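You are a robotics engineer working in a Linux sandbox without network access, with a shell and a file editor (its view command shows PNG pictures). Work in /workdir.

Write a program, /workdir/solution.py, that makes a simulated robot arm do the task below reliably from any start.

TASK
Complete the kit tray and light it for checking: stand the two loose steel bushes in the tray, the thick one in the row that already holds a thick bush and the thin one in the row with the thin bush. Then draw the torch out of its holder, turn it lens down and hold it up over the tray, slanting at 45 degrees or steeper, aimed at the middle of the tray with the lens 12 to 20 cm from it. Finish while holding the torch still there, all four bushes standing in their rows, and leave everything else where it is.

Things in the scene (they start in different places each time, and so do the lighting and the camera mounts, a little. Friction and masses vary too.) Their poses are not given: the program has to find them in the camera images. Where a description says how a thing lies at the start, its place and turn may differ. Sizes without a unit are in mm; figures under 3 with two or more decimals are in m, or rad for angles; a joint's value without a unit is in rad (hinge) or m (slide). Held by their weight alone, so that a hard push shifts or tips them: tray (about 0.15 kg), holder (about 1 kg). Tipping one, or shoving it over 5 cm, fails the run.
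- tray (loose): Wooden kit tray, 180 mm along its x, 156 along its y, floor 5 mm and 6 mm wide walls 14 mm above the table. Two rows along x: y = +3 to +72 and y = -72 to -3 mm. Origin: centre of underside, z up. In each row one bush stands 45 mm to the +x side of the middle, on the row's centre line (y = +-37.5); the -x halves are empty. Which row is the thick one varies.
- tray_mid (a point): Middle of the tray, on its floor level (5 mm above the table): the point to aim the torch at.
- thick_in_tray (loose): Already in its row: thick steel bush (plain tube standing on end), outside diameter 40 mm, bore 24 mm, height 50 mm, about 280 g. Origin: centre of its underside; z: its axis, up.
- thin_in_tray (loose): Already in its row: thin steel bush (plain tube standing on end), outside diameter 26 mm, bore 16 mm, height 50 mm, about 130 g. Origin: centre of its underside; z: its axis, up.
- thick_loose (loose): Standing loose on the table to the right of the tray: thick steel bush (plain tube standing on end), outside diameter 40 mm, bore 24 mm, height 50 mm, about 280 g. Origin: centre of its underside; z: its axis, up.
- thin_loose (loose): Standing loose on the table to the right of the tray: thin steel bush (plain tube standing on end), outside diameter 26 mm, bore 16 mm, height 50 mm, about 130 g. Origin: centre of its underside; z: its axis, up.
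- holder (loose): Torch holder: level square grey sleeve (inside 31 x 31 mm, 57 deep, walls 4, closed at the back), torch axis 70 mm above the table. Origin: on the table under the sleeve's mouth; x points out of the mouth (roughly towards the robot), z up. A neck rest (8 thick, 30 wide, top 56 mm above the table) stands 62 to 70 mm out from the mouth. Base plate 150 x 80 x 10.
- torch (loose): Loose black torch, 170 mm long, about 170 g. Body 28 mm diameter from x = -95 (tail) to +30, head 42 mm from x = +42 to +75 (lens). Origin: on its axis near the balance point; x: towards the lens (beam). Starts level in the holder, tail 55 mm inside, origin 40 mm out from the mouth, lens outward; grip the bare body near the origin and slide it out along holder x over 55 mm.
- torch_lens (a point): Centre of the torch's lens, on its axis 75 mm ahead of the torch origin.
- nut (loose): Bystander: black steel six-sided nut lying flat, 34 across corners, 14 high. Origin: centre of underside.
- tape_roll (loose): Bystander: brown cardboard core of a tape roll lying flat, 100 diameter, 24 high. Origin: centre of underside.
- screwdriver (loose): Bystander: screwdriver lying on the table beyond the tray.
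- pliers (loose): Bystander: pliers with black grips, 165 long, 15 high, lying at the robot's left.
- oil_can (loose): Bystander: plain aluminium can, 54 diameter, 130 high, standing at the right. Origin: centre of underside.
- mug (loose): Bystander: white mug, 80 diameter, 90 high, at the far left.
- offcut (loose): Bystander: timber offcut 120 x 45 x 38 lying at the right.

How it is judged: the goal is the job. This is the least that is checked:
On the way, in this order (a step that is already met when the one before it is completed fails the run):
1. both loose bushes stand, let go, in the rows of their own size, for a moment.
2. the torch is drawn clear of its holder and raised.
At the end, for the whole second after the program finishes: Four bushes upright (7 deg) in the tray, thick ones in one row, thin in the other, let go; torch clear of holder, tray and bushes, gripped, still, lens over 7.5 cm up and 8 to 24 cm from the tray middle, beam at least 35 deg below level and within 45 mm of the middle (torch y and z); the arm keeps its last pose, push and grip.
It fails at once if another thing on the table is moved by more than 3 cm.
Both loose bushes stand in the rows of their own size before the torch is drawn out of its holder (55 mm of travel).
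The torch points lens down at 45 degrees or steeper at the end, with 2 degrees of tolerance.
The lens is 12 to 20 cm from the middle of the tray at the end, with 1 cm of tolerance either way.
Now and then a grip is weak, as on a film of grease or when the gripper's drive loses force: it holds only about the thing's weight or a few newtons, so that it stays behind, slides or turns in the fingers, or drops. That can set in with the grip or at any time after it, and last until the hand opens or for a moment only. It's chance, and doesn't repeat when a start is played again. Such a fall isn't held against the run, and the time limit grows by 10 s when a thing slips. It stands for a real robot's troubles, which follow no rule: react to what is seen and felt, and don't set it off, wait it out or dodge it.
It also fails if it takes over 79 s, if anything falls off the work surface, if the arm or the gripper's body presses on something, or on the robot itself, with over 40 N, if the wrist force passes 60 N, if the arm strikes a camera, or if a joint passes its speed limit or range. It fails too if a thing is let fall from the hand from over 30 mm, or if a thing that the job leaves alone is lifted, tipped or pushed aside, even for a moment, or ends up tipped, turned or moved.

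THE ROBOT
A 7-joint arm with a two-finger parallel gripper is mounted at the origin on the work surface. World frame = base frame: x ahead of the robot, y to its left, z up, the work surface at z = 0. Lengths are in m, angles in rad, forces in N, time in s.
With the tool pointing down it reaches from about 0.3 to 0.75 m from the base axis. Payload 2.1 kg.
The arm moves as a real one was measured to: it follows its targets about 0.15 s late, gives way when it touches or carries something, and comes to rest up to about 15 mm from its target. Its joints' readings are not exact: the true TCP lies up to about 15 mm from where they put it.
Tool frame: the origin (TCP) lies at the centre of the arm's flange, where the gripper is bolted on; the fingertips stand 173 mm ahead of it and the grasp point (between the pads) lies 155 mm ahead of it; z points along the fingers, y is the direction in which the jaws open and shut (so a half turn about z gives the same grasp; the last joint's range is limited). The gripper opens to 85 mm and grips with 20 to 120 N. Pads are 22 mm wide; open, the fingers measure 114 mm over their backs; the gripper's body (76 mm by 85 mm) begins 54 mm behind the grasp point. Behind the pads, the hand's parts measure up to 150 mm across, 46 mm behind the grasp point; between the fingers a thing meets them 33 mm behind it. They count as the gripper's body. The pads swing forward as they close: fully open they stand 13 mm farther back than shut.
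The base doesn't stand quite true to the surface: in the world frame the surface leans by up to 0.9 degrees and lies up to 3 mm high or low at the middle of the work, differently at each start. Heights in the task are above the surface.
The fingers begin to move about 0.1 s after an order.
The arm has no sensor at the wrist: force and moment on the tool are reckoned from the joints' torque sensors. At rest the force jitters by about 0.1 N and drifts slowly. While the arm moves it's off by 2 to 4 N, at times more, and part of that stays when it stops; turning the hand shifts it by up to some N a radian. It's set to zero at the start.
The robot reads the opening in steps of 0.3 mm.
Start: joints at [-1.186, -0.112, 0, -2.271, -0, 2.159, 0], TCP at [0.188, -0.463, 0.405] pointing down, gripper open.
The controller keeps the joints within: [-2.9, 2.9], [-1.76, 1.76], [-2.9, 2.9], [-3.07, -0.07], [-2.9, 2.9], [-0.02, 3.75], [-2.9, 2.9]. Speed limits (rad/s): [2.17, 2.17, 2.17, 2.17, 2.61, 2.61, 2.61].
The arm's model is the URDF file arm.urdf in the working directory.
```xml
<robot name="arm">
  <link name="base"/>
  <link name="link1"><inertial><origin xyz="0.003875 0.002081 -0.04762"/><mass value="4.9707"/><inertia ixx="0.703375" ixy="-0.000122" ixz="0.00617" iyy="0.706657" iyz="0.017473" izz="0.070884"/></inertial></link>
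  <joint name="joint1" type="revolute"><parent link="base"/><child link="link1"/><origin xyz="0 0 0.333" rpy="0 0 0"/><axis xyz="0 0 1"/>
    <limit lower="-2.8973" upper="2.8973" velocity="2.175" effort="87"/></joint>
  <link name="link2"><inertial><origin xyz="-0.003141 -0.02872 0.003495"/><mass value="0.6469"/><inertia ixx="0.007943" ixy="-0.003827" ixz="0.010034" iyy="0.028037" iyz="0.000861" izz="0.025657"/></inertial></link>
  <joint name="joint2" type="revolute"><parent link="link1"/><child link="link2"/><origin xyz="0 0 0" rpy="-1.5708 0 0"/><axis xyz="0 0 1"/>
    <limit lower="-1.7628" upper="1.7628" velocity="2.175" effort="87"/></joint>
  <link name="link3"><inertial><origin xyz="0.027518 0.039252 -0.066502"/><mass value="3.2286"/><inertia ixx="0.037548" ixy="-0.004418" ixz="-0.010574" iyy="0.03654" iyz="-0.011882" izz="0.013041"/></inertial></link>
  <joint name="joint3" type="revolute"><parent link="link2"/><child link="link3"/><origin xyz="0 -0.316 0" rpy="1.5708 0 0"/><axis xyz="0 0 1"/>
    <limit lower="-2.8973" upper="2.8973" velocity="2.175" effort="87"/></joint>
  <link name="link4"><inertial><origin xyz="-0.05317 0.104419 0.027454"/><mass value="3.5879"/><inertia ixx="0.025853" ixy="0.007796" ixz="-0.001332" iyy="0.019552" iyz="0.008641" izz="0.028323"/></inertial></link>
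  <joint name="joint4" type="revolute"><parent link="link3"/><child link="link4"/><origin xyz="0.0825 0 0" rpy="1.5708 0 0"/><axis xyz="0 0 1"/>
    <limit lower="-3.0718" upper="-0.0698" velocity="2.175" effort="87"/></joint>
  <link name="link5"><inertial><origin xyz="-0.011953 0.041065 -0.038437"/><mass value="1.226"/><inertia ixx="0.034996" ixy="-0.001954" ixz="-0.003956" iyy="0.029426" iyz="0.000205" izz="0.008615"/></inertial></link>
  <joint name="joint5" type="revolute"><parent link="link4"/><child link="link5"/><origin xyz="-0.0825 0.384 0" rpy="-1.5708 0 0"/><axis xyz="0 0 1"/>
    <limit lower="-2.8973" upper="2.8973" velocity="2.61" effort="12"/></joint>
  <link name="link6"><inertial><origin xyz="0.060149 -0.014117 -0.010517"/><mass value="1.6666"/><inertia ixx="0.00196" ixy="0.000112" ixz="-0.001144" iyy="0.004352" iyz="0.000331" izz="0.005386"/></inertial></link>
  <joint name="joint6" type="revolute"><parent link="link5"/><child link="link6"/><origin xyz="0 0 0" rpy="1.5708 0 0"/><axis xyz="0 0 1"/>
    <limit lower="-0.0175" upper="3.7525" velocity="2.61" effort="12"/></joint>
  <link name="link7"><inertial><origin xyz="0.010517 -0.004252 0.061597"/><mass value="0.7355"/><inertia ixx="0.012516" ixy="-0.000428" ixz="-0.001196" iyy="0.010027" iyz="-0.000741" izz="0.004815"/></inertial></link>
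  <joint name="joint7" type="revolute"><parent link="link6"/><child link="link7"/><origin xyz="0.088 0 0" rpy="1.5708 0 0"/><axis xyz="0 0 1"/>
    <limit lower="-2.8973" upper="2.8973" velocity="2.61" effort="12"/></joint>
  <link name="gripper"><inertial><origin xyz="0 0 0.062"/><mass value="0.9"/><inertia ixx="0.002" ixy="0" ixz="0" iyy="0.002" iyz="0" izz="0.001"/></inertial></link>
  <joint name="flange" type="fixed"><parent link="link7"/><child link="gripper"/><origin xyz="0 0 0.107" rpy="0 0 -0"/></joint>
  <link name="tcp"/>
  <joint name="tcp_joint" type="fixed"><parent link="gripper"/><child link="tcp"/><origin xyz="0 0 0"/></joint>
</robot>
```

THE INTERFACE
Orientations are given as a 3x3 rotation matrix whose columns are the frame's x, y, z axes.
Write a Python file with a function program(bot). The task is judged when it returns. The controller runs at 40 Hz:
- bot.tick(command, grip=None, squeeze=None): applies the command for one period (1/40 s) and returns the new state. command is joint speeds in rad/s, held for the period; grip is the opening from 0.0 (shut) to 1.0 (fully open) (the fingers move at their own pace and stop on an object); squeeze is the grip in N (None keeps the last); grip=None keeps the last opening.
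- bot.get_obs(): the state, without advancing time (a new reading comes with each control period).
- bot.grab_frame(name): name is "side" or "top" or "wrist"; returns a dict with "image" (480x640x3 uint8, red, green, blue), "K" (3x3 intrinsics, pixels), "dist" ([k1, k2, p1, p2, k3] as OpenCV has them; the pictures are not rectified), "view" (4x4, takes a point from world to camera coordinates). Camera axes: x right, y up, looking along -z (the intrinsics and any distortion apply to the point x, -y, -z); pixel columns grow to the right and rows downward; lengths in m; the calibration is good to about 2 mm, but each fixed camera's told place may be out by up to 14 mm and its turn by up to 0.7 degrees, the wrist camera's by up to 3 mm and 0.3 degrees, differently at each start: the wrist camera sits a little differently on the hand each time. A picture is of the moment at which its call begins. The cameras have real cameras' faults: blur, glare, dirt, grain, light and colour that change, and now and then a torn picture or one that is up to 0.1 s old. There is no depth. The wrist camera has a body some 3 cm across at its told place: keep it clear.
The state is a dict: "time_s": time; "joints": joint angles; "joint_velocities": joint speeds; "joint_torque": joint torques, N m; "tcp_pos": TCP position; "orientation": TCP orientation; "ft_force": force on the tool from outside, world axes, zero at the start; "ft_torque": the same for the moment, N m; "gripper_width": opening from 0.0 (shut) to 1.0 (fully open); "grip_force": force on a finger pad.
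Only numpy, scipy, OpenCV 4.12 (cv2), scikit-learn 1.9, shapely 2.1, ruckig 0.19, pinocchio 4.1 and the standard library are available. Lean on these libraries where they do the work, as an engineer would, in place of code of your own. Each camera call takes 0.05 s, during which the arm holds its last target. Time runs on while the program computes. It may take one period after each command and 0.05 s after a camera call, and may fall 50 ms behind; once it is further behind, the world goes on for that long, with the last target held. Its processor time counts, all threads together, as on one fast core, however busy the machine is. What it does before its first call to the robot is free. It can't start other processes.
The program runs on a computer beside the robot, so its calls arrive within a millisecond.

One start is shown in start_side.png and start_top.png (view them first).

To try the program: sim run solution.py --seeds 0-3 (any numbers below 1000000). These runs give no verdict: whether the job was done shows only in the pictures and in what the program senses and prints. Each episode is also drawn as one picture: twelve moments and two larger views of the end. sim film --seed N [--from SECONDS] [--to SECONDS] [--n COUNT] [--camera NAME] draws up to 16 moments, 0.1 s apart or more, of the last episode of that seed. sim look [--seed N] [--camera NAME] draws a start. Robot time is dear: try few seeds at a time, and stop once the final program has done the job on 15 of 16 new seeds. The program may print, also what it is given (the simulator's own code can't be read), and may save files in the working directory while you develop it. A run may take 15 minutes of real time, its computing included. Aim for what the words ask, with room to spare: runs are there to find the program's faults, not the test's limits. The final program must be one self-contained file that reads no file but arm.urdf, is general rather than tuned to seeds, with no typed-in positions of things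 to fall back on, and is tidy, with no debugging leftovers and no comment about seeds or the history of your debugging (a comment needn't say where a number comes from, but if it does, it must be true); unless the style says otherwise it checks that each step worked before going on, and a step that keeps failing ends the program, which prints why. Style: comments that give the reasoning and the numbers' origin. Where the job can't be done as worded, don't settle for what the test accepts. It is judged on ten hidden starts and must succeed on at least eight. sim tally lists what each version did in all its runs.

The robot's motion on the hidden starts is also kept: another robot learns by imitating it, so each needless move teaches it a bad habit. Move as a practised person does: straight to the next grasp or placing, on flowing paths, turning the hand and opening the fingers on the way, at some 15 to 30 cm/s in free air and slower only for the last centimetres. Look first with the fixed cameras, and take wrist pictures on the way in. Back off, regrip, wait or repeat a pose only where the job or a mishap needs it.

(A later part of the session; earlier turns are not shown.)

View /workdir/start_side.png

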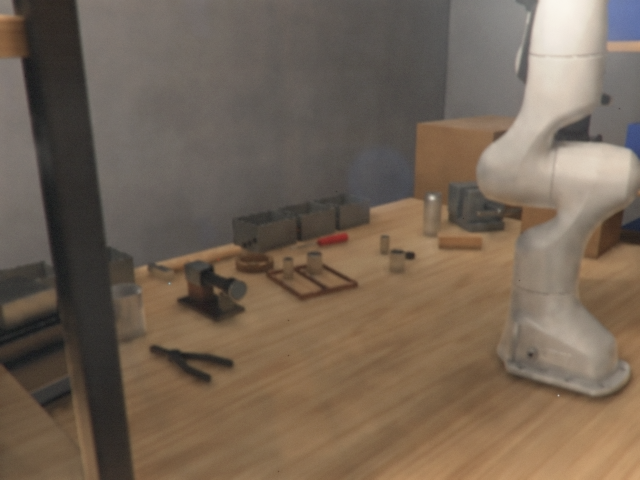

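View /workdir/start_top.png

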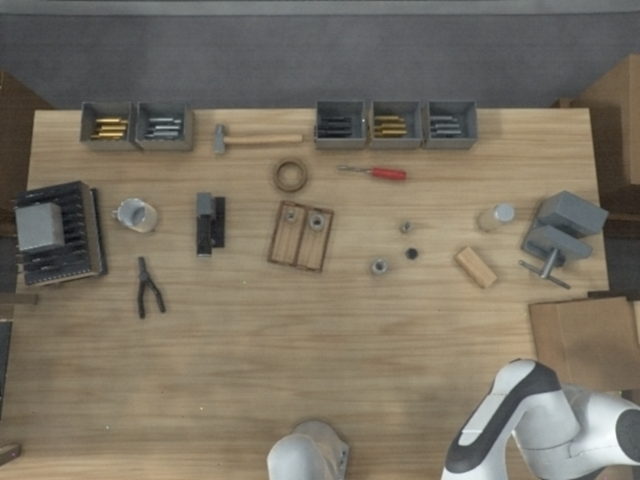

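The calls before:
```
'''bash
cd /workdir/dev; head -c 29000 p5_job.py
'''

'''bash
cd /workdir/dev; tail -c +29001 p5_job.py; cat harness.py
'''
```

```text
# ---------------------------------------------------------------- what is in the fingers

class Load:
    """A thing in the fingers. Its pose is kept in the hand's axes, from the grasp point.

    A kind of load gives its name, mass, width, shape and outline, the SHIFTS and DIPS by which it could
    slip, the FREEDOM of its fit, and the PLAY beyond which its TELLTALE point has surely moved.
    """
    WEAK = 8.0      # N on a pad: at 5 N a bush was seen to stay behind, at 16 N to hold

    def __init__(self, arm, position, rotation):
        self.arm, self.source = arm, arm.planned(arm.t + 1)     # the hand's pose at the grasp
        self.position, self.rotation = self.in_hand(position, rotation)
        self.position[1] = 0                # the jaws centre it
        self.slips, self.suspect = 0, False
        self.seen_at = self.firm_at = arm.t

    def in_hand(self, position, rotation):
        hand = self.arm.obs["orientation"]
        return (position - self.arm.point) @ hand, hand.T @ rotation

    def world(self):
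        hand = self.arm.obs["orientation"]
        return self.arm.point + hand @ self.position, hand @ self.rotation

    def parts(self):
        return [points @ self.rotation.T + self.position for points in self.shape]

    def upright_pitch(self):
        """The hand's pitch at which the thing's z points up."""
        return np.arctan2(self.rotation[0, 2], -self.rotation[2, 2])

    def hand_for(self, target, yaw, dip=0.0, point=(0, 0, 0)):
        """The hand's pose that brings a point of the thing to a target."""
        pose = hand_pose(target, yaw, self.upright_pitch() + dip)
        pose[:3] -= hand_rotation(pose) @ (self.position + self.rotation @ point)
        return pose

    def lost(self):
        """The opening reads up to 4.5 mm under the true width at full squeeze."""
        return self.arm.opening < self.width - 7 * MM

    def failing(self):
        """Whether the grip has stayed weak for longer than a harder squeeze takes to act."""
        return self.arm.t > self.firm_at + 0.14

    def near_source(self):
        return np.linalg.norm(self.arm.point[:2] - self.source[:2]) < 0.03

    def feel(self):
        """Follow the pads' force, and squeeze harder once it fades."""
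        arm = self.arm
        if self.lost():
            raise Mishap(f"the {self.name} slipped from the fingers")
        if arm.obs["grip_force"] < 0.6 * SQUEEZE:
            arm.squeeze = FULL_SQUEEZE
        if arm.obs["grip_force"] > self.WEAK:
            self.firm_at = arm.t

    def observe(self, picture):
        """Check its place in the fingers. A slip is believed once two pictures running show it."""
        picture, (position, rotation) = picture.riding(), self.world()
        for dips in ([0], self.DIPS):
            turned = [rotation @ heading(0, dip) for dip in dips]
            start = picture.search(self.outline, position, turned, self.SHIFTS @ rotation.T)
            fix = picture.fit(self.outline, *start, self.FREEDOM)
            if fix and fix.support > self.SUPPORT:
                break
        else:
            self.suspect = False
            return
        moved = fix.position - position + (fix.rotation - rotation) @ self.TELLTALE
        if np.linalg.norm(moved) < self.PLAY:
            self.seen_at, self.suspect = self.arm.t, False
        elif self.suspect:
            self.position, self.rotation = self.in_hand(fix.position, fix.rotation)
            self.slips, self.suspect, self.arm.squeeze = self.slips + 1, False, FULL_SQUEEZE
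        else:
            self.suspect = True


class HeldBush(Load):
    """It hangs below the pads, so it can only slide down; the pads cover 30 mm of it."""
    SHIFTS, DIPS = np.outer(np.arange(-30, 7, 2) * MM, (0, 0, 1)), [0]
    FREEDOM, SUPPORT = [MM, MM, 3 * MM, 1e-4, 1e-4, 1e-4], 0.25
    TELLTALE, PLAY = (0, 0, BUSH_HEIGHT), 7 * MM

    def __init__(self, arm, position, rotation, bush, thing):
        super().__init__(arm, position, rotation)
        self.name, self.mass, self.width, self.thing = bush.name, bush.mass, 2 * bush.radius, thing
        self.shape, self.outline = [post(bush.radius + MM, BUSH_HEIGHT)], partial(standing_outline, bush)


class HeldTorch(Load):
    """It can slide along its axis and turn about the pads."""
    name, mass, width = "torch", TORCH_MASS, 2 * TORCH_RADIUS
    shape = [points for points, _ in torch_parts(0, 0)]
    outline = staticmethod(partial(torch_outline, 14))
    SHIFTS, DIPS = np.outer(np.arange(-24, 25, 1.5) * MM, (1, 0, 0)), np.arange(-40, 41, 10) * DEG
    FREEDOM, SUPPORT = [0.01, MM, 2 * MM, 1e-4, 0.15, 0.02], 0.45
    TELLTALE, PLAY = (TORCH_LENS, 0, 0), 7.5 * MM


# ---------------------------------------------------------------- the job

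FAST, RISE, SINK, DRAW, CREEP = 0.25, 0.16, 0.15, 0.12, 0.028       # m/s
ACCELERATION = 0.65
JOINT_SPEED = 1.3           # 60 % of the lowest limit: room to catch up after each picture
TRIES = 7
MARGIN = 16 * MM            # left between the hand or its load and what it passes
BUSH_GRIP = 38 * MM         # grasp point above a bush's underside: the tips clear walls and nut
# The fingertips must reach past the torch's axis, yet pass over the neck rest 14 mm below it.
TORCH_GRIP = FINGERTIP - 7 * MM         # grasp point above that axis
# The torch's tail leaves the sleeve after 55 mm: before the first the holder still carries it.
STILL_IN, SURELY_OUT = 50 * MM, 62 * MM
BEAM_SLANT, BEAM_LENGTH = 60 * DEG, 0.16        # well inside "45 or steeper" and "12 to 20 cm"
# Shining from the tray's right keeps the wrist far from its limits and turns it the least.
BEAM_SIDE = -80 * DEG
# With the hand drawn back like this the arm is behind the top camera and hides none of the work.
DRAWN_BACK = hand_pose((0.27, 0, 0.38), 0)


def hand_parts(opening):
    """Boxes about the grasp point: pads, finger joints, knuckles, body, camera, wrist."""
    half = opening / 2 / MM
    return [box(-12, 12, -half - 15, half + 15, -25, 18), box(-20, 20, -half - 33, half + 33, -45, -25),
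            box(-20, 20, -75, 75, -90, -44), box(-38, 38, -43, 43, -155, -54),
            box(-95, -55, -43, -3, -143, -105), box(-50, 50, -50, 50, -260, -155)]


def azimuth(point):
    return np.arctan2(point[1], point[0])


def near_azimuth(yaw, point):
    """The same yaw, counted within half a turn of the direction in which the arm reaches."""
    return azimuth(point) + wrap(yaw - azimuth(point))


class Job:
    def __init__(self, bot, model):
        self.bot = bot
        self.picture = top_picture(bot)
        self.things, self.slots = survey(self.picture)
        self.bench = empty_bench(self.picture, [self.things[bush.name] for bush in self.slots])
        self.loose = [THICK, THIN]      # the bushes still to be stood in their rows
        self.seat = None                # the torch's pose in its holder, in the arm's frame
        self.drawn = 0.0                # how far it has come out
        self.load = None
        self.tray = None                # its pose in the arm's frame, once seen close up
        self.bias = np.zeros(3)         # the arm's frame less the top camera's, as last seen
        self.doubt = 0.045              # how far off that may be
        # The first, wide search may take in the nut, which fits the rim: 2/3 of a bush's outline.
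        self.least = 0.7
        self.mount = np.zeros(3)        # the wrist camera's error, in the hand's frame
        self.looked_at = -1.0
        self.pace = 1.0                 # share of the usual speeds that the joints allow this move
        self.arm = Arm(bot, model)
        self.calibrate_wrist()

    def run(self):
        for attempt in range(TRIES):
            try:
                if attempt:
                    self.recover()
                while self.loose:
                    bush = self.next_bush()
                    self.pick_bush(bush)
                    self.place_bush(bush)
                if not self.load:
                    self.pick_torch()
                if self.drawn < STILL_IN:
                    self.draw_torch()
                return self.aim()
            except Mishap as mishap:
                print(f"At {self.arm.obs['time_s']:.1f} s {mishap}.")
        raise Failure(f"{TRIES} things went wrong")

    # ---- seeing

    def wrist(self):
        arm = self.arm
        frame = arm.look()
        self.looked_at, hand = arm.t, arm.obs["orientation"]
        shift = np.eye(4)
        shift[:3, 3] = hand @ self.mount
        held = [part @ hand.T + arm.point for part in self.load.parts()] if self.load else []
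        return WristPicture(dict(frame, view=frame["view"] @ shift), arm.obs, arm.twist(), held)

    def due(self, period):
        """Whether to take a wrist picture: every so often, and at once to confirm a slip."""
        return self.arm.t >= self.looked_at + (2 * DT if self.load and self.load.suspect else period)

    def calibrate_wrist(self):
        """The open pads are at a known place on the hand, so they show how the camera sits."""
        for _ in range(3):
            picture = self.wrist().riding()
            flange, rotation = self.arm.obs["tcp_pos"], self.arm.obs["orientation"]
            fix = picture.fit(pads_outline, flange, rotation, [3 * MM] * 3 + [1e-4] * 3)
            if fix and fix.support > 0.7:
                self.mount = (fix.position - flange) @ rotation
                return

    def expected(self, name, point=(0, 0, 0)):
        """Pose, in the arm's frame, of a point on a thing."""
        pose = self.things[name].pose
        return np.r_[placed(pose, point) + self.bias, pose[3]]

    def in_row(self, bush, pose, tray):
        """Whether a bush at a pose is in its row, 2 mm or more from the walls."""
        x, y, _ = (pose[:3] - tray[:3]) @ heading(tray[3])
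        return max(abs(x) - 82 * MM, abs(y - self.slots[bush][1]) - 32.5 * MM) < -bush.radius

    # ---- keeping clear

    def gaps(self, poses, parts, skip=None):
        """For each pose, and each pairing of a part on the hand with a block on the bench: the
        sideways gap, and the grasp point's height at which they would meet."""
        blocks = [b for name, thing in self.things.items() if name != skip for b in thing.blocks()]
        footprints, heights = map(np.array, zip(*blocks))
        rotations = np.array([hand_rotation(pose).T for pose in poses])
        gaps, levels = [], []
        for part in parts:
            points = part @ rotations
            hulls = shapely.convex_hull(shapely.linestrings((points + poses[:, None, :3] - self.bias)[..., :2]))
            gaps.append(shapely.distance(hulls[:, None], footprints))
            levels.append(heights + self.bias[2] - points[..., 2].min(1, keepdims=True))
        return np.hstack(gaps), np.hstack(levels)

    def choose(self, poses, wish, opening, enough, skip):
        """Of the hand's poses within reach, the one with enough room that is nearest a wished yaw."""
        poses = np.array(poses)
        gaps, levels = self.gaps(poses, hand_parts(opening), skip)
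        room = np.where(levels + 6 * MM > poses[:, 2:3], gaps, 1).min(1)
        cost = abs(poses[:, 3] - wish) - np.minimum(room, enough) / (8 * MM)    # 8 mm is worth a radian
        for pose in poses[cost.argsort()]:
            if self.arm.reaches(pose):
                return pose
        raise Failure(f"the {skip} is out of reach")

    # ---- moving

    def steer(self, goal, speed=FAST, axes=None):
        """Head for a pose along a straight line, in all but height."""
        axes, goal = axes or self.arm.flat, np.delete(goal, 2)
        way = abs(goal[:2] - axes.at(self.arm.t)[0, :2]) + MM
        share = way.max() / np.linalg.norm(way)
        return axes.go(self.arm.t, goal, self.pace * np.array([speed * share] * 2 + [1.0, 0.7, 0.7]),
                       [ACCELERATION * share] * 2 + [2.5, 1.6, 1.6])

    def correct(self, goal, least, speed=FAST):
        if abs(np.delete(goal, 2) - self.arm.flat.goal).max() > least:
            self.steer(goal, speed)

    def climb(self, z, speed, axes=None):
        return (axes or self.arm.lift).go(self.arm.t, [z], [speed], [ACCELERATION])

    def sink(self, z, slow_below, slow):
        """Head down to z, at the `slow` speed from the height `slow_below` on."""
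        arm = self.arm
        if abs(z - arm.lift.goal[0]) > 0.4 * MM:
            creeping = arm.planned(arm.t)[2] < slow_below + 2 * MM
            self.climb(z, slow if creeping else SINK)
            if not creeping:
                arm.lift.slow_down(arm.t, slow_below, slow, ACCELERATION)

    def set_off(self, goal, opening, rise, meanwhile=lambda: None):
        """Start for a pose on an arc: up, over, and down from at least `rise` above it.

        The three motions overlap as far as the things underneath allow. Returns once the hand is
        moving over, with the time at which it may start down.
        """
        arm, self.pace = self.arm, 1.0
        flat = self.steer(goal, axes=Axes(arm.flat.goal))
        # Joints are slowed to JOINT_SPEED; half a second of any move goes on starting and stopping.
        steepest = abs(np.diff(arm.route(goal), axis=0)).max() * arm.ROUTE_STEPS
        self.pace = min(1, JOINT_SPEED * max(flat.ends - arm.t - 0.5, 0.5) / (steepest + 1e-6))
        flat = self.steer(goal, axes=Axes(arm.flat.goal))
        times = np.linspace(0, flat.ends - arm.t, 30)
        track = np.insert([flat.at(arm.t + t)[0] for t in times], 2, 0, axis=1)
        parts = hand_parts(max(opening, arm.opening)) + (self.load.parts() if self.load else [])
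        gaps, levels = self.gaps(track, parts)
        # Anywhere there may be something as low as the lowest block, such as the pliers.
        hang = -np.array([(np.concatenate(parts) @ hand_rotation(pose)[2]).min() for pose in track])
        floor = np.maximum(np.where(gaps < MARGIN, levels, 0).max(1), self.bias[2] + TRAY_WALL + hang) + MARGIN
        # Turns count by the levers of the fingers (4 cm) and of the hand (10 cm).
        leaving, arriving = (np.linalg.norm((track - end) * (1, 1, 0, 0.04, 0.1, 0.1), axis=1) < 3 * MM
                             for end in track[[0, -1]])
        floor[leaving | arriving] = 0
        cruise = max(floor.max() + 4 * MM, goal[2] + rise, arm.planned(arm.t)[2])

        def first_clear(axes, sign):
            return next(d for d in np.arange(0, 10, 2 * DT)
                        if all(axes.at(arm.t + t + sign * d)[0, 0] >= f for t, f in zip(times, floor)))

        up = self.climb(cruise, RISE)
        start, risen = arm.t + first_clear(up, 1), up.ends
        floor = np.where(arriving, 0, np.maximum(floor, goal[2] + 0.7 * rise - MM))
        wait = first_clear(self.climb(goal[2], SINK, Axes([cruise])), -1)
        while arm.t < start:
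            meanwhile()
            arm.step()
        self.steer(goal)
        return max(arm.t + wait, risen - 0.2)

    def approach(self, name, sighting, goal_for, opening, careful):
        """Fly to a grasp, correcting it from wrist pictures.

        The fingers go down round the thing only once the pictures agree and the hand is lined up.
        A `careful` approach takes its last centimetres slowly enough for sharp pictures.
        """
        arm = self.arm
        goal = goal_for()
        there_already = np.linalg.norm(goal[:2] - arm.point[:2]) < 0.05
        sink_at = self.set_off(goal, opening, 0.05 if there_already else 0.1)
        arm.open_to(opening)
        slow_zone, tolerance = (0.05, 1.6 * MM) if careful else (-1, 4 * MM)
        # Until the thing is seen, keep above all that the top camera's error could put in the way.
        gaps, levels = self.gaps(goal[None], hand_parts(opening))
        blind = max(goal[2] + 0.065, np.where(gaps < sighting.reach, levels, 0).max() + MARGIN)
        above = 32 * MM     # from here the tips still clear the thing; nearer, they hide too much
        # The less sure its place, the sooner the pictures begin, to leave time for the correction.
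        look_from = arm.flat.ends - 0.2 - 3 * sighting.reach / FAST
        deadline, cleared = max(sink_at, arm.flat.ends) + 3, False
        while not (cleared and arm.left() < 0.1):
            if arm.t > deadline:
                raise Mishap(f"the wrist camera did not find the {name}")
            if arm.t >= look_from and self.due(0.12) and (not cleared or arm.point[2] > goal[2] + above):
                sighting.add(self.wrist())
                goal = goal_for()
                self.correct(goal, 0.4 * MM)
            if arm.t >= sink_at:
                off = np.linalg.norm(arm.planned(arm.t + 0.25)[:2] - goal[:2])
                cleared = cleared or (off < 3 * MM and sighting.agreeing > 1 and sighting.error < tolerance)
                near = sighting.agreeing and off < MARGIN
                self.sink(goal[2] if cleared else goal[2] + above if near else blind, goal[2] + slow_zone, 0.075)
            arm.step()

    def close_on(self, name, width):
        """Shut the fingers and check that there is something of that width between them."""
        arm = self.arm
        arm.yielding = True
        arm.open_to(0)
        arm.run(lambda: arm.opening < width + 3 * MM and arm.obs["grip_force"] > 0.7 * SQUEEZE, 0.9)
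        arm.yielding = False
        if abs(arm.opening - width) > 5 * MM:
            raise Mishap(f"the fingers missed the {name}, closing to {arm.opening / MM:.0f} mm")

    def hold(self, load):
        self.load, self.arm.load, self.arm.watch = load, load.mass, load.feel

    def release(self, opening):
        arm = self.arm
        self.load, arm.load, arm.watch, arm.squeeze = None, 0.0, None, SQUEEZE
        wide = min(arm.opening + 7 * MM, opening - 2 * MM)
        arm.open_to(opening)
        arm.run(lambda: arm.opening > wide, 1.0)
        arm.yielding = False

    def set_down(self, goal_for, rise, carrying=lambda: None):
        """Carry the load to where it should rest, and lower it until it does."""
        arm = self.arm
        sink_at = self.set_off(goal_for(), 0, rise, carrying)
        while arm.t < sink_at:
            carrying()
            arm.step()
        forces, lags = deque(maxlen=12), deque(maxlen=12)
        while True:
            z = goal_for()[2]
            self.sink(z - 14 * MM, z + 5 * MM, CREEP)
            forces.append(arm.obs["ft_force"][2])
            lags.append(-arm.behind[2])
            arm.yielding = arm.point[2] < z + 10 * MM
            # In free air the force wanders by 2 N and the lag by 2 mm, more while speeding up.
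            leeway = 1 if arm.yielding else 2
            if (forces[-1] > np.median(forces) + 4.5 * leeway or arm.left() < -0.2
                    or lags[-1] > max(np.median(lags), 0) + 3 * MM * leeway):
                break
            if not arm.yielding:
                carrying()
            arm.step()
        if arm.yielding:
            self.climb(arm.point[2], CREEP)
        else:
            arm.give_way()
            arm.yielding = True

    # ---- the bushes

    def next_bush(self):
        """The first bush in the order that makes the shortest way."""
        def way(bushes):
            stops = [self.arm.point]
            for bush in bushes:
                stops += [self.expected(bush.name)[:3], self.expected("tray", self.slots[bush])[:3]]
            stops.append(self.expected("holder")[:3])
            return np.linalg.norm(np.diff(stops, axis=0)[:, :2], axis=1).sum()
        return min(permutations(self.loose), key=way)[0]

    def pick_bush(self, bush):
        grasp = self.grasp_standing if self.things[bush.name].stands() else self.grasp_lying
        position, rotation = grasp(bush, 2 * bush.radius + 24 * MM)
        self.close_on(bush.name, 2 * bush.radius)
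        self.hold(HeldBush(self.arm, position, rotation, bush, self.things.pop(bush.name)))

    def grasp_standing(self, bush, opening):
        """Bring the open fingers round a standing bush; returns its pose."""
        seen = Sighting(partial(standing_outline, bush), self.expected(bush.name), self.doubt, least=self.least)
        self.least = 0.55

        def goal(yaw):
            return hand_pose(seen.pose[:3] + (0, 0, BUSH_GRIP), yaw)

        yaws = azimuth(seen.pose) + np.arange(-100, 101, 10) * DEG
        wish = (azimuth(seen.pose) + self.things["tray"].pose[3]) / 2
        yaw = self.choose([goal(yaw) for yaw in yaws], wish, opening, 20 * MM, bush.name)[3]
        self.approach(bush.name, seen, partial(goal, yaw), opening, careful=False)
        self.bias, self.doubt = seen.pose[:3] - self.things[bush.name].pose[:3], 0.025
        return seen.pose[:3], np.eye(3)

    def grasp_lying(self, bush, opening):
        """The same for a fallen one. The hand leans 50 degrees back, so that leaning 40 forward
        will stand the bush up; 24 mm above the bench its tips then pass 3 mm over it."""
        pose = self.expected(bush.name, (0, 0, bush.radius))
        seen = Sighting(partial(lying_outline, bush), pose, self.doubt, turn=0.15, rise=MM, least=0.45)
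        grip = (BUSH_GRIP - BUSH_HEIGHT / 2, 0, max(24 * MM - bush.radius, 7 * MM))

        def goal(turn):
            yaw = seen.pose[3] + turn
            return hand_pose(placed(np.r_[seen.pose[:3], yaw], grip), yaw, -50 * DEG)

        ends = [goal(near_azimuth(pose[3] + turn, pose) - pose[3]) for turn in (0, np.pi)]
        turn = self.choose(ends, azimuth(pose), opening, 20 * MM, bush.name)[3] - pose[3]
        self.approach(bush.name, seen, partial(goal, turn), opening, careful=True)
        rotation = heading(seen.pose[3] + turn, 90 * DEG)
        return seen.pose[:3] - BUSH_HEIGHT / 2 * rotation[:, 2], rotation

    def place_bush(self, bush):
        arm, load = self.arm, self.load
        pose = self.expected("tray") if self.tray is None else self.tray
        tray = Sighting(tray_outline, pose, 0.024, turn=0.06, tilt=LEAN)
        opening = 2 * bush.radius + 18 * MM

        def goal(yaw):
            return load.hand_for(placed(tray.pose, self.slots[bush]), yaw)

        yaws = azimuth(pose) + np.arange(-110, 111, 10) * DEG
        yaw = self.choose([goal(yaw) for yaw in yaws], (load.source[3] + pose[3]) / 2, opening, 12 * MM, "tray")[3]

        def carrying():
            if load.failing() and load.near_source():
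                raise Mishap(f"the grip on the {bush.name} was too weak")
            if np.linalg.norm((goal(yaw)[:3] - arm.point)[:2]) < 0.13 and self.due(0.17):
                picture = self.wrist()
                load.observe(picture)
                tray.add(picture)
                self.correct(goal(yaw), 1.5 * MM)

        self.set_down(partial(goal, yaw), 0.028, carrying)
        position = load.world()[0]
        self.release(opening)
        self.tray, self.bias = tray.pose, tray.pose[:3] - self.things["tray"].pose[:3]
        self.things[bush.name] = Thing(standing_look(bush), np.r_[position - self.bias, 0])
        self.check_standing(bush)
        self.loose.remove(bush)

    def check_standing(self, bush):
        """Look at the bush just let go, while the fingers rise past it."""
        arm = self.arm
        seen = Sighting(partial(standing_outline, bush), self.expected(bush.name), 10 * MM, least=0.55)
        z = arm.point[2]
        self.climb(z + 0.1, RISE)
        while not (seen.agreeing and self.in_row(bush, seen.pose, self.tray)):
            if arm.left() < 0:
                raise Mishap(f"the {bush.name} was not seen standing in its row")
            if arm.point[2] > z + 8 * MM and self.due(0.1):
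                seen.add(self.wrist())
            arm.step()

    # ---- the torch

    def pick_torch(self):
        """Grip the torch near its origin, lens towards the camera, which then keeps it in view."""
        fallen = "torch" in self.things
        if fallen:      # flat, or leaning by 20 degrees with its tail on the neck rest
            pose, opening = self.expected("torch", (0, 0, TORCH_LYING + 10 * MM)), 50 * MM
            seen = Sighting(partial(torch_outline, -90), pose, 0.035, turn=0.22, tilt=0.25, dip=5 * DEG, least=0.55)
        elif self.drawn:
            raise Failure("the torch is half out of its holder and could not be gripped again")
        else:
            pose, opening = self.expected("holder", TORCH_IN_HOLDER), 64 * MM
            seen = Sighting(holder_outline, pose, 0.035, turn=0.06, tilt=LEAN)

        def goal():
            # The last joint gives out beyond this; the closing jaws turn the torch by the rest.
            turn = np.clip(wrap(seen.pose[3] - np.pi - azimuth(seen.pose)), -155 * DEG, 155 * DEG)
            hand = hand_pose(seen.pose[:3], azimuth(seen.pose) + turn, seen.dip)
            hand[:3] -= TORCH_GRIP * hand_rotation(hand)[:, 2]
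            return hand

        self.approach("torch", seen, goal, opening, careful=True)
        self.close_on("torch", 2 * TORCH_RADIUS)
        self.hold(HeldTorch(self.arm, seen.pose[:3], heading(goal()[3] + np.pi, seen.dip)))
        if fallen:
            del self.things["torch"]
        else:
            self.bias, self.seat = self.bias + seen.pose[:3] - pose[:3], seen.pose

    def watch_torch(self, period):
        """Check it in the fingers every so often, and sooner when a picture has failed to."""
        if self.due(period if self.load.seen_at >= self.looked_at else 0.15):
            self.load.observe(self.wrist())

    def follow_draw(self):
        """One period of the draw, keeping count of how far the torch itself has come."""
        self.watch_torch(0.2)
        self.arm.step()
        self.drawn = (self.load.world()[0] - self.seat[:3]) @ heading(self.seat[3])[:, 0]

    def along_holder(self, distance):
        """The hand's pose with the grasp point so far out from where the torch's origin was."""
        return np.r_[placed(self.seat, (distance, 0, TORCH_GRIP)), self.load.source[3:]]

    def draw_torch(self):
        arm, load = self.arm, self.load
        arm.yielding = True
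        self.climb(self.along_holder(0)[2] + MM, CREEP)     # takes its weight off the neck rest
        while self.drawn < SURELY_OUT:
            self.correct(self.along_holder(85 * MM + load.position[0]), MM, DRAW)
            # The hand needs 25 mm to stop; later than that the torch has to come right out.
            if (load.slips or load.failing()) and self.drawn < STILL_IN - 25 * MM:
                raise Mishap("the grip on the torch was too weak to draw it")
            if arm.left() < -0.3:
                raise Failure("the torch is stuck in its holder")
            self.follow_draw()
        arm.yielding = False

    def regrip_in_holder(self):
        """Open the fingers, slide them back to the torch's origin and close them again."""
        arm, load = self.arm, self.load
        arm.watch = None
        while arm.left() > -0.15:
            self.follow_draw()
        self.drawn = min(self.drawn, STILL_IN - MM)
        goal, (position, rotation) = self.along_holder(self.drawn), load.world()
        self.release(45 * MM)
        self.steer(goal, DRAW)
        arm.run(lambda: arm.left() < 0.1 and arm.opening > 42 * MM, 2.0)
        self.close_on("torch", 2 * TORCH_RADIUS)
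        self.hold(HeldTorch(arm, position, rotation))

    def aim(self):
        """Hold the torch over the tray, allowing for how it sits in the fingers."""
        arm, load = self.arm, self.load
        self.things["holder"].look = EMPTY_HOLDER_LOOK
        middle = placed(self.expected("tray") if self.tray is None else self.tray, (0, 0, TRAY_FLOOR))

        def goal():
            return load.hand_for(middle, azimuth(middle) + BEAM_SIDE, BEAM_SLANT, (TORCH_LENS + BEAM_LENGTH, 0, 0))

        def carrying():
            self.watch_torch(0.6 if arm.left() > -0.1 else 0.2)
            if (load.failing() or load.slips > 2 or arm.t > load.seen_at + 1.5
                    or abs(load.upright_pitch()) > 15 * DEG):
                raise Mishap("the torch would not stay put in the fingers")

        sink_at = self.set_off(goal(), 0, 0, carrying)
        # It must be seen in place after the hand has stopped, and for longer if the grip has faded.
        while load.seen_at < arm.t + arm.left() + (0.7 if arm.squeeze > SQUEEZE else 0.1):
            carrying()
            self.correct(goal(), MM)
            if arm.t >= sink_at:
                self.sink(goal()[2], -1, CREEP)
            arm.step()
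        if np.linalg.norm(arm.point - goal()[:3]) > 0.01:
            raise Failure("the arm did not get the torch over the tray")

    # ---- after a mishap

    def recover(self):
        """Stop, let go without dropping anything, and know again where things are."""
        arm, load = self.arm, self.load
        arm.flat.halt(arm.t, [1.0, 1.0, 3.0, 2.0, 2.0])
        arm.lift.halt(arm.t, [1.0])
        if isinstance(load, HeldTorch) and self.drawn < STILL_IN:
            self.regrip_in_holder()
        elif load and not load.lost():
            self.put_down()
        else:
            stayed = isinstance(load, HeldBush) and load.near_source(
```

```text
)
            self.release(64 * MM)
            if stayed:
                self.things[load.name] = load.thing
            else:
                self.take_stock()

    def put_down(self):
        """Put a bush back where it was, or the torch on bare wood, to grip it afresh."""
        arm, load = self.arm, self.load
        if isinstance(load, HeldBush):
            goal, thing = load.source + (0, 0, 10 * MM, 0, 0, 0), load.thing    # it may hang lower now
        else:
            yaw = arm.flat.goal[2]
            spot = bare_spot(self.picture, (arm.point - self.bias) * (1, 1, 0), yaw + np.pi)
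            goal = load.hand_for(spot + self.bias + (0, 0, TORCH_LYING), yaw, TORCH_LYING_DIP)
            thing = Thing(TORCH_LOOK, np.r_[spot, yaw + np.pi])
        self.set_down(lambda: goal, 0)
        self.release(load.width + 22 * MM)
        self.things[load.name] = thing

    def take_stock(self):
        """Draw back out of the top camera's way and find the loose things again."""
        arm = self.arm
        self.climb(DRAWN_BACK[2], RISE)
        arm.run(lambda: arm.point[2] > 0.1)         # over whatever has fallen
        self.set_off(DRAWN_BACK, 0, 0)
        arm.run(lambda: arm.left() < 0)
        self.picture, tray = top_picture(self.bot), self.things["tray"]
        before = tray.pose
        find_again(self.picture, self.bench, self.things, self.slots, self.drawn >= STILL_IN)
        if self.tray is not None:
            self.tray = self.tray + tray.pose - before
        self.loose = [bush for bush in self.slots if not (
            self.things[bush.name].stands() and self.in_row(bush, self.things[bush.name].pose, tray.pose))]


def program(bot):
    model = pin.buildModelFromUrdf("arm.urdf")
    try:
        Job(bot, model).run()
    except Failure as failure:
        print(f"Stopped: {failure}.")

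# ---- development harness: records everything
import pickle as _pk, time as _tm, os as _os, traceback as _tb
np.set_printoptions(precision=4,suppress=True,linewidth=200)
class _Rec:
    def __init__(s,b): s.b=b; s.ticks=[]; s.frames=[]; s.job=None; s.notes=[]
    def get_obs(s): return s.b.get_obs()
    def tick(s,c,grip=None,squeeze=None):
        o=s.b.tick(c,grip=grip,squeeze=squeeze); a=getattr(s.job,'arm',None)
        s.ticks.append((o,c,grip,a.planned(a.t+DT-a.DEAD_TIME) if a else None)); return o
    def grab_frame(s,n):
        o=s.b.get_obs(); f=s.b.grab_frame(n); s.frames.append((n,o,f)); return f
_prog=program; _init=Job.__init__
def program(bot):
    r=_Rec(bot)
    def init(self,*a): r.job=self; _init(self,*a)
    Job.__init__=init
    _add=Sighting.add
    def add(self,pic):
        n=len(self.fixes); _add(self,pic); speed=np.linalg.norm(pic.twist[:3])
        r.notes.append((len(r.frames)-1,getattr(self.outline,'func',self.outline).__name__,speed,np.r_[self.fixes[-1][0],self.fixes[-1][1][1],np.trace(self.fixes[-1][2])**.5,self.fixes[-1][3]] if len(self.fixes)>n else None,self.pose.copy(),self.agreeing))
    Sighting.add=add
    _obs=Load.observe
    def observe(self,pic):
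        n=self.slips; _obs(self,pic)
        r.hand.append((self.arm.obs['time_s'],self.name,self.seen_at==self.arm.t,self.suspect))
        if self.slips>n: print('  slip seen %.2f'%self.arm.obs['time_s'],self.name,(self.position/MM).round(1),round(self.upright_pitch()/DEG,1))
    Load.observe=observe; r.hand=[]
    try: _prog(r)
    except BaseException: print(_tb.format_exc())
    finally:
        j=r.job; end=None
        if j is not None and j.load is not None:
            p0=j.arm.point; vs=[]
            for _ in range(40):
                o=bot.tick(np.zeros(7)); vs.append(np.linalg.norm(o['tcp_pos']+.155*o['orientation'][:,2]-p0))
            p,R=j.load.world(); lens=p+.075*R[:,0]; d=placed(j.tray,(0,0,.005))-lens
            print('  end: dist %.0f miss %.0f slant %.0f drift %.1f grip %.0f'%(np.linalg.norm(d)*1e3,np.linalg.norm(np.cross(d,R[:,0]))*1e3,-np.arcsin(R[2,0])/DEG,max(vs)*1e3,o['grip_force']))
            end=dict(torch=(p,R),tray=j.tray,slots=list(j.slots.values()),side=bot.grab_frame('side'),top=bot.grab_frame('top'))
        print('  in-hand:',''.join(n[2] +('+' if ok else '?' if su else '-') for t,n,ok,su in r.hand).replace('r','').replace('i',''), 'maxF %.0f'%max(np.linalg.norm(t[0]['ft_force']) for t in r.ticks), 'min grip',[round(min([t[0]['grip_force'] for t in r.ticks if abs(t[0]['time_s']-h[0])<.1])) for h in r.hand[1::3]])
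        k='%d_%d'%(_tm.time()*1000%1e9,_os.getpid())
        _pk.dump(dict(end=end,ticks=r.ticks,frames=[(n,o,dict(f,image=cv2.imencode('.jpg',f['image'],[1,96,7,0x111111])[1]) if n=='wrist' else f) for n,o,f in r.frames],notes=r.notes,mount=getattr(r.job,'mount',None)),open('/workdir/data/r%s.pkl'%k,'wb')); print('FILE',k)
```

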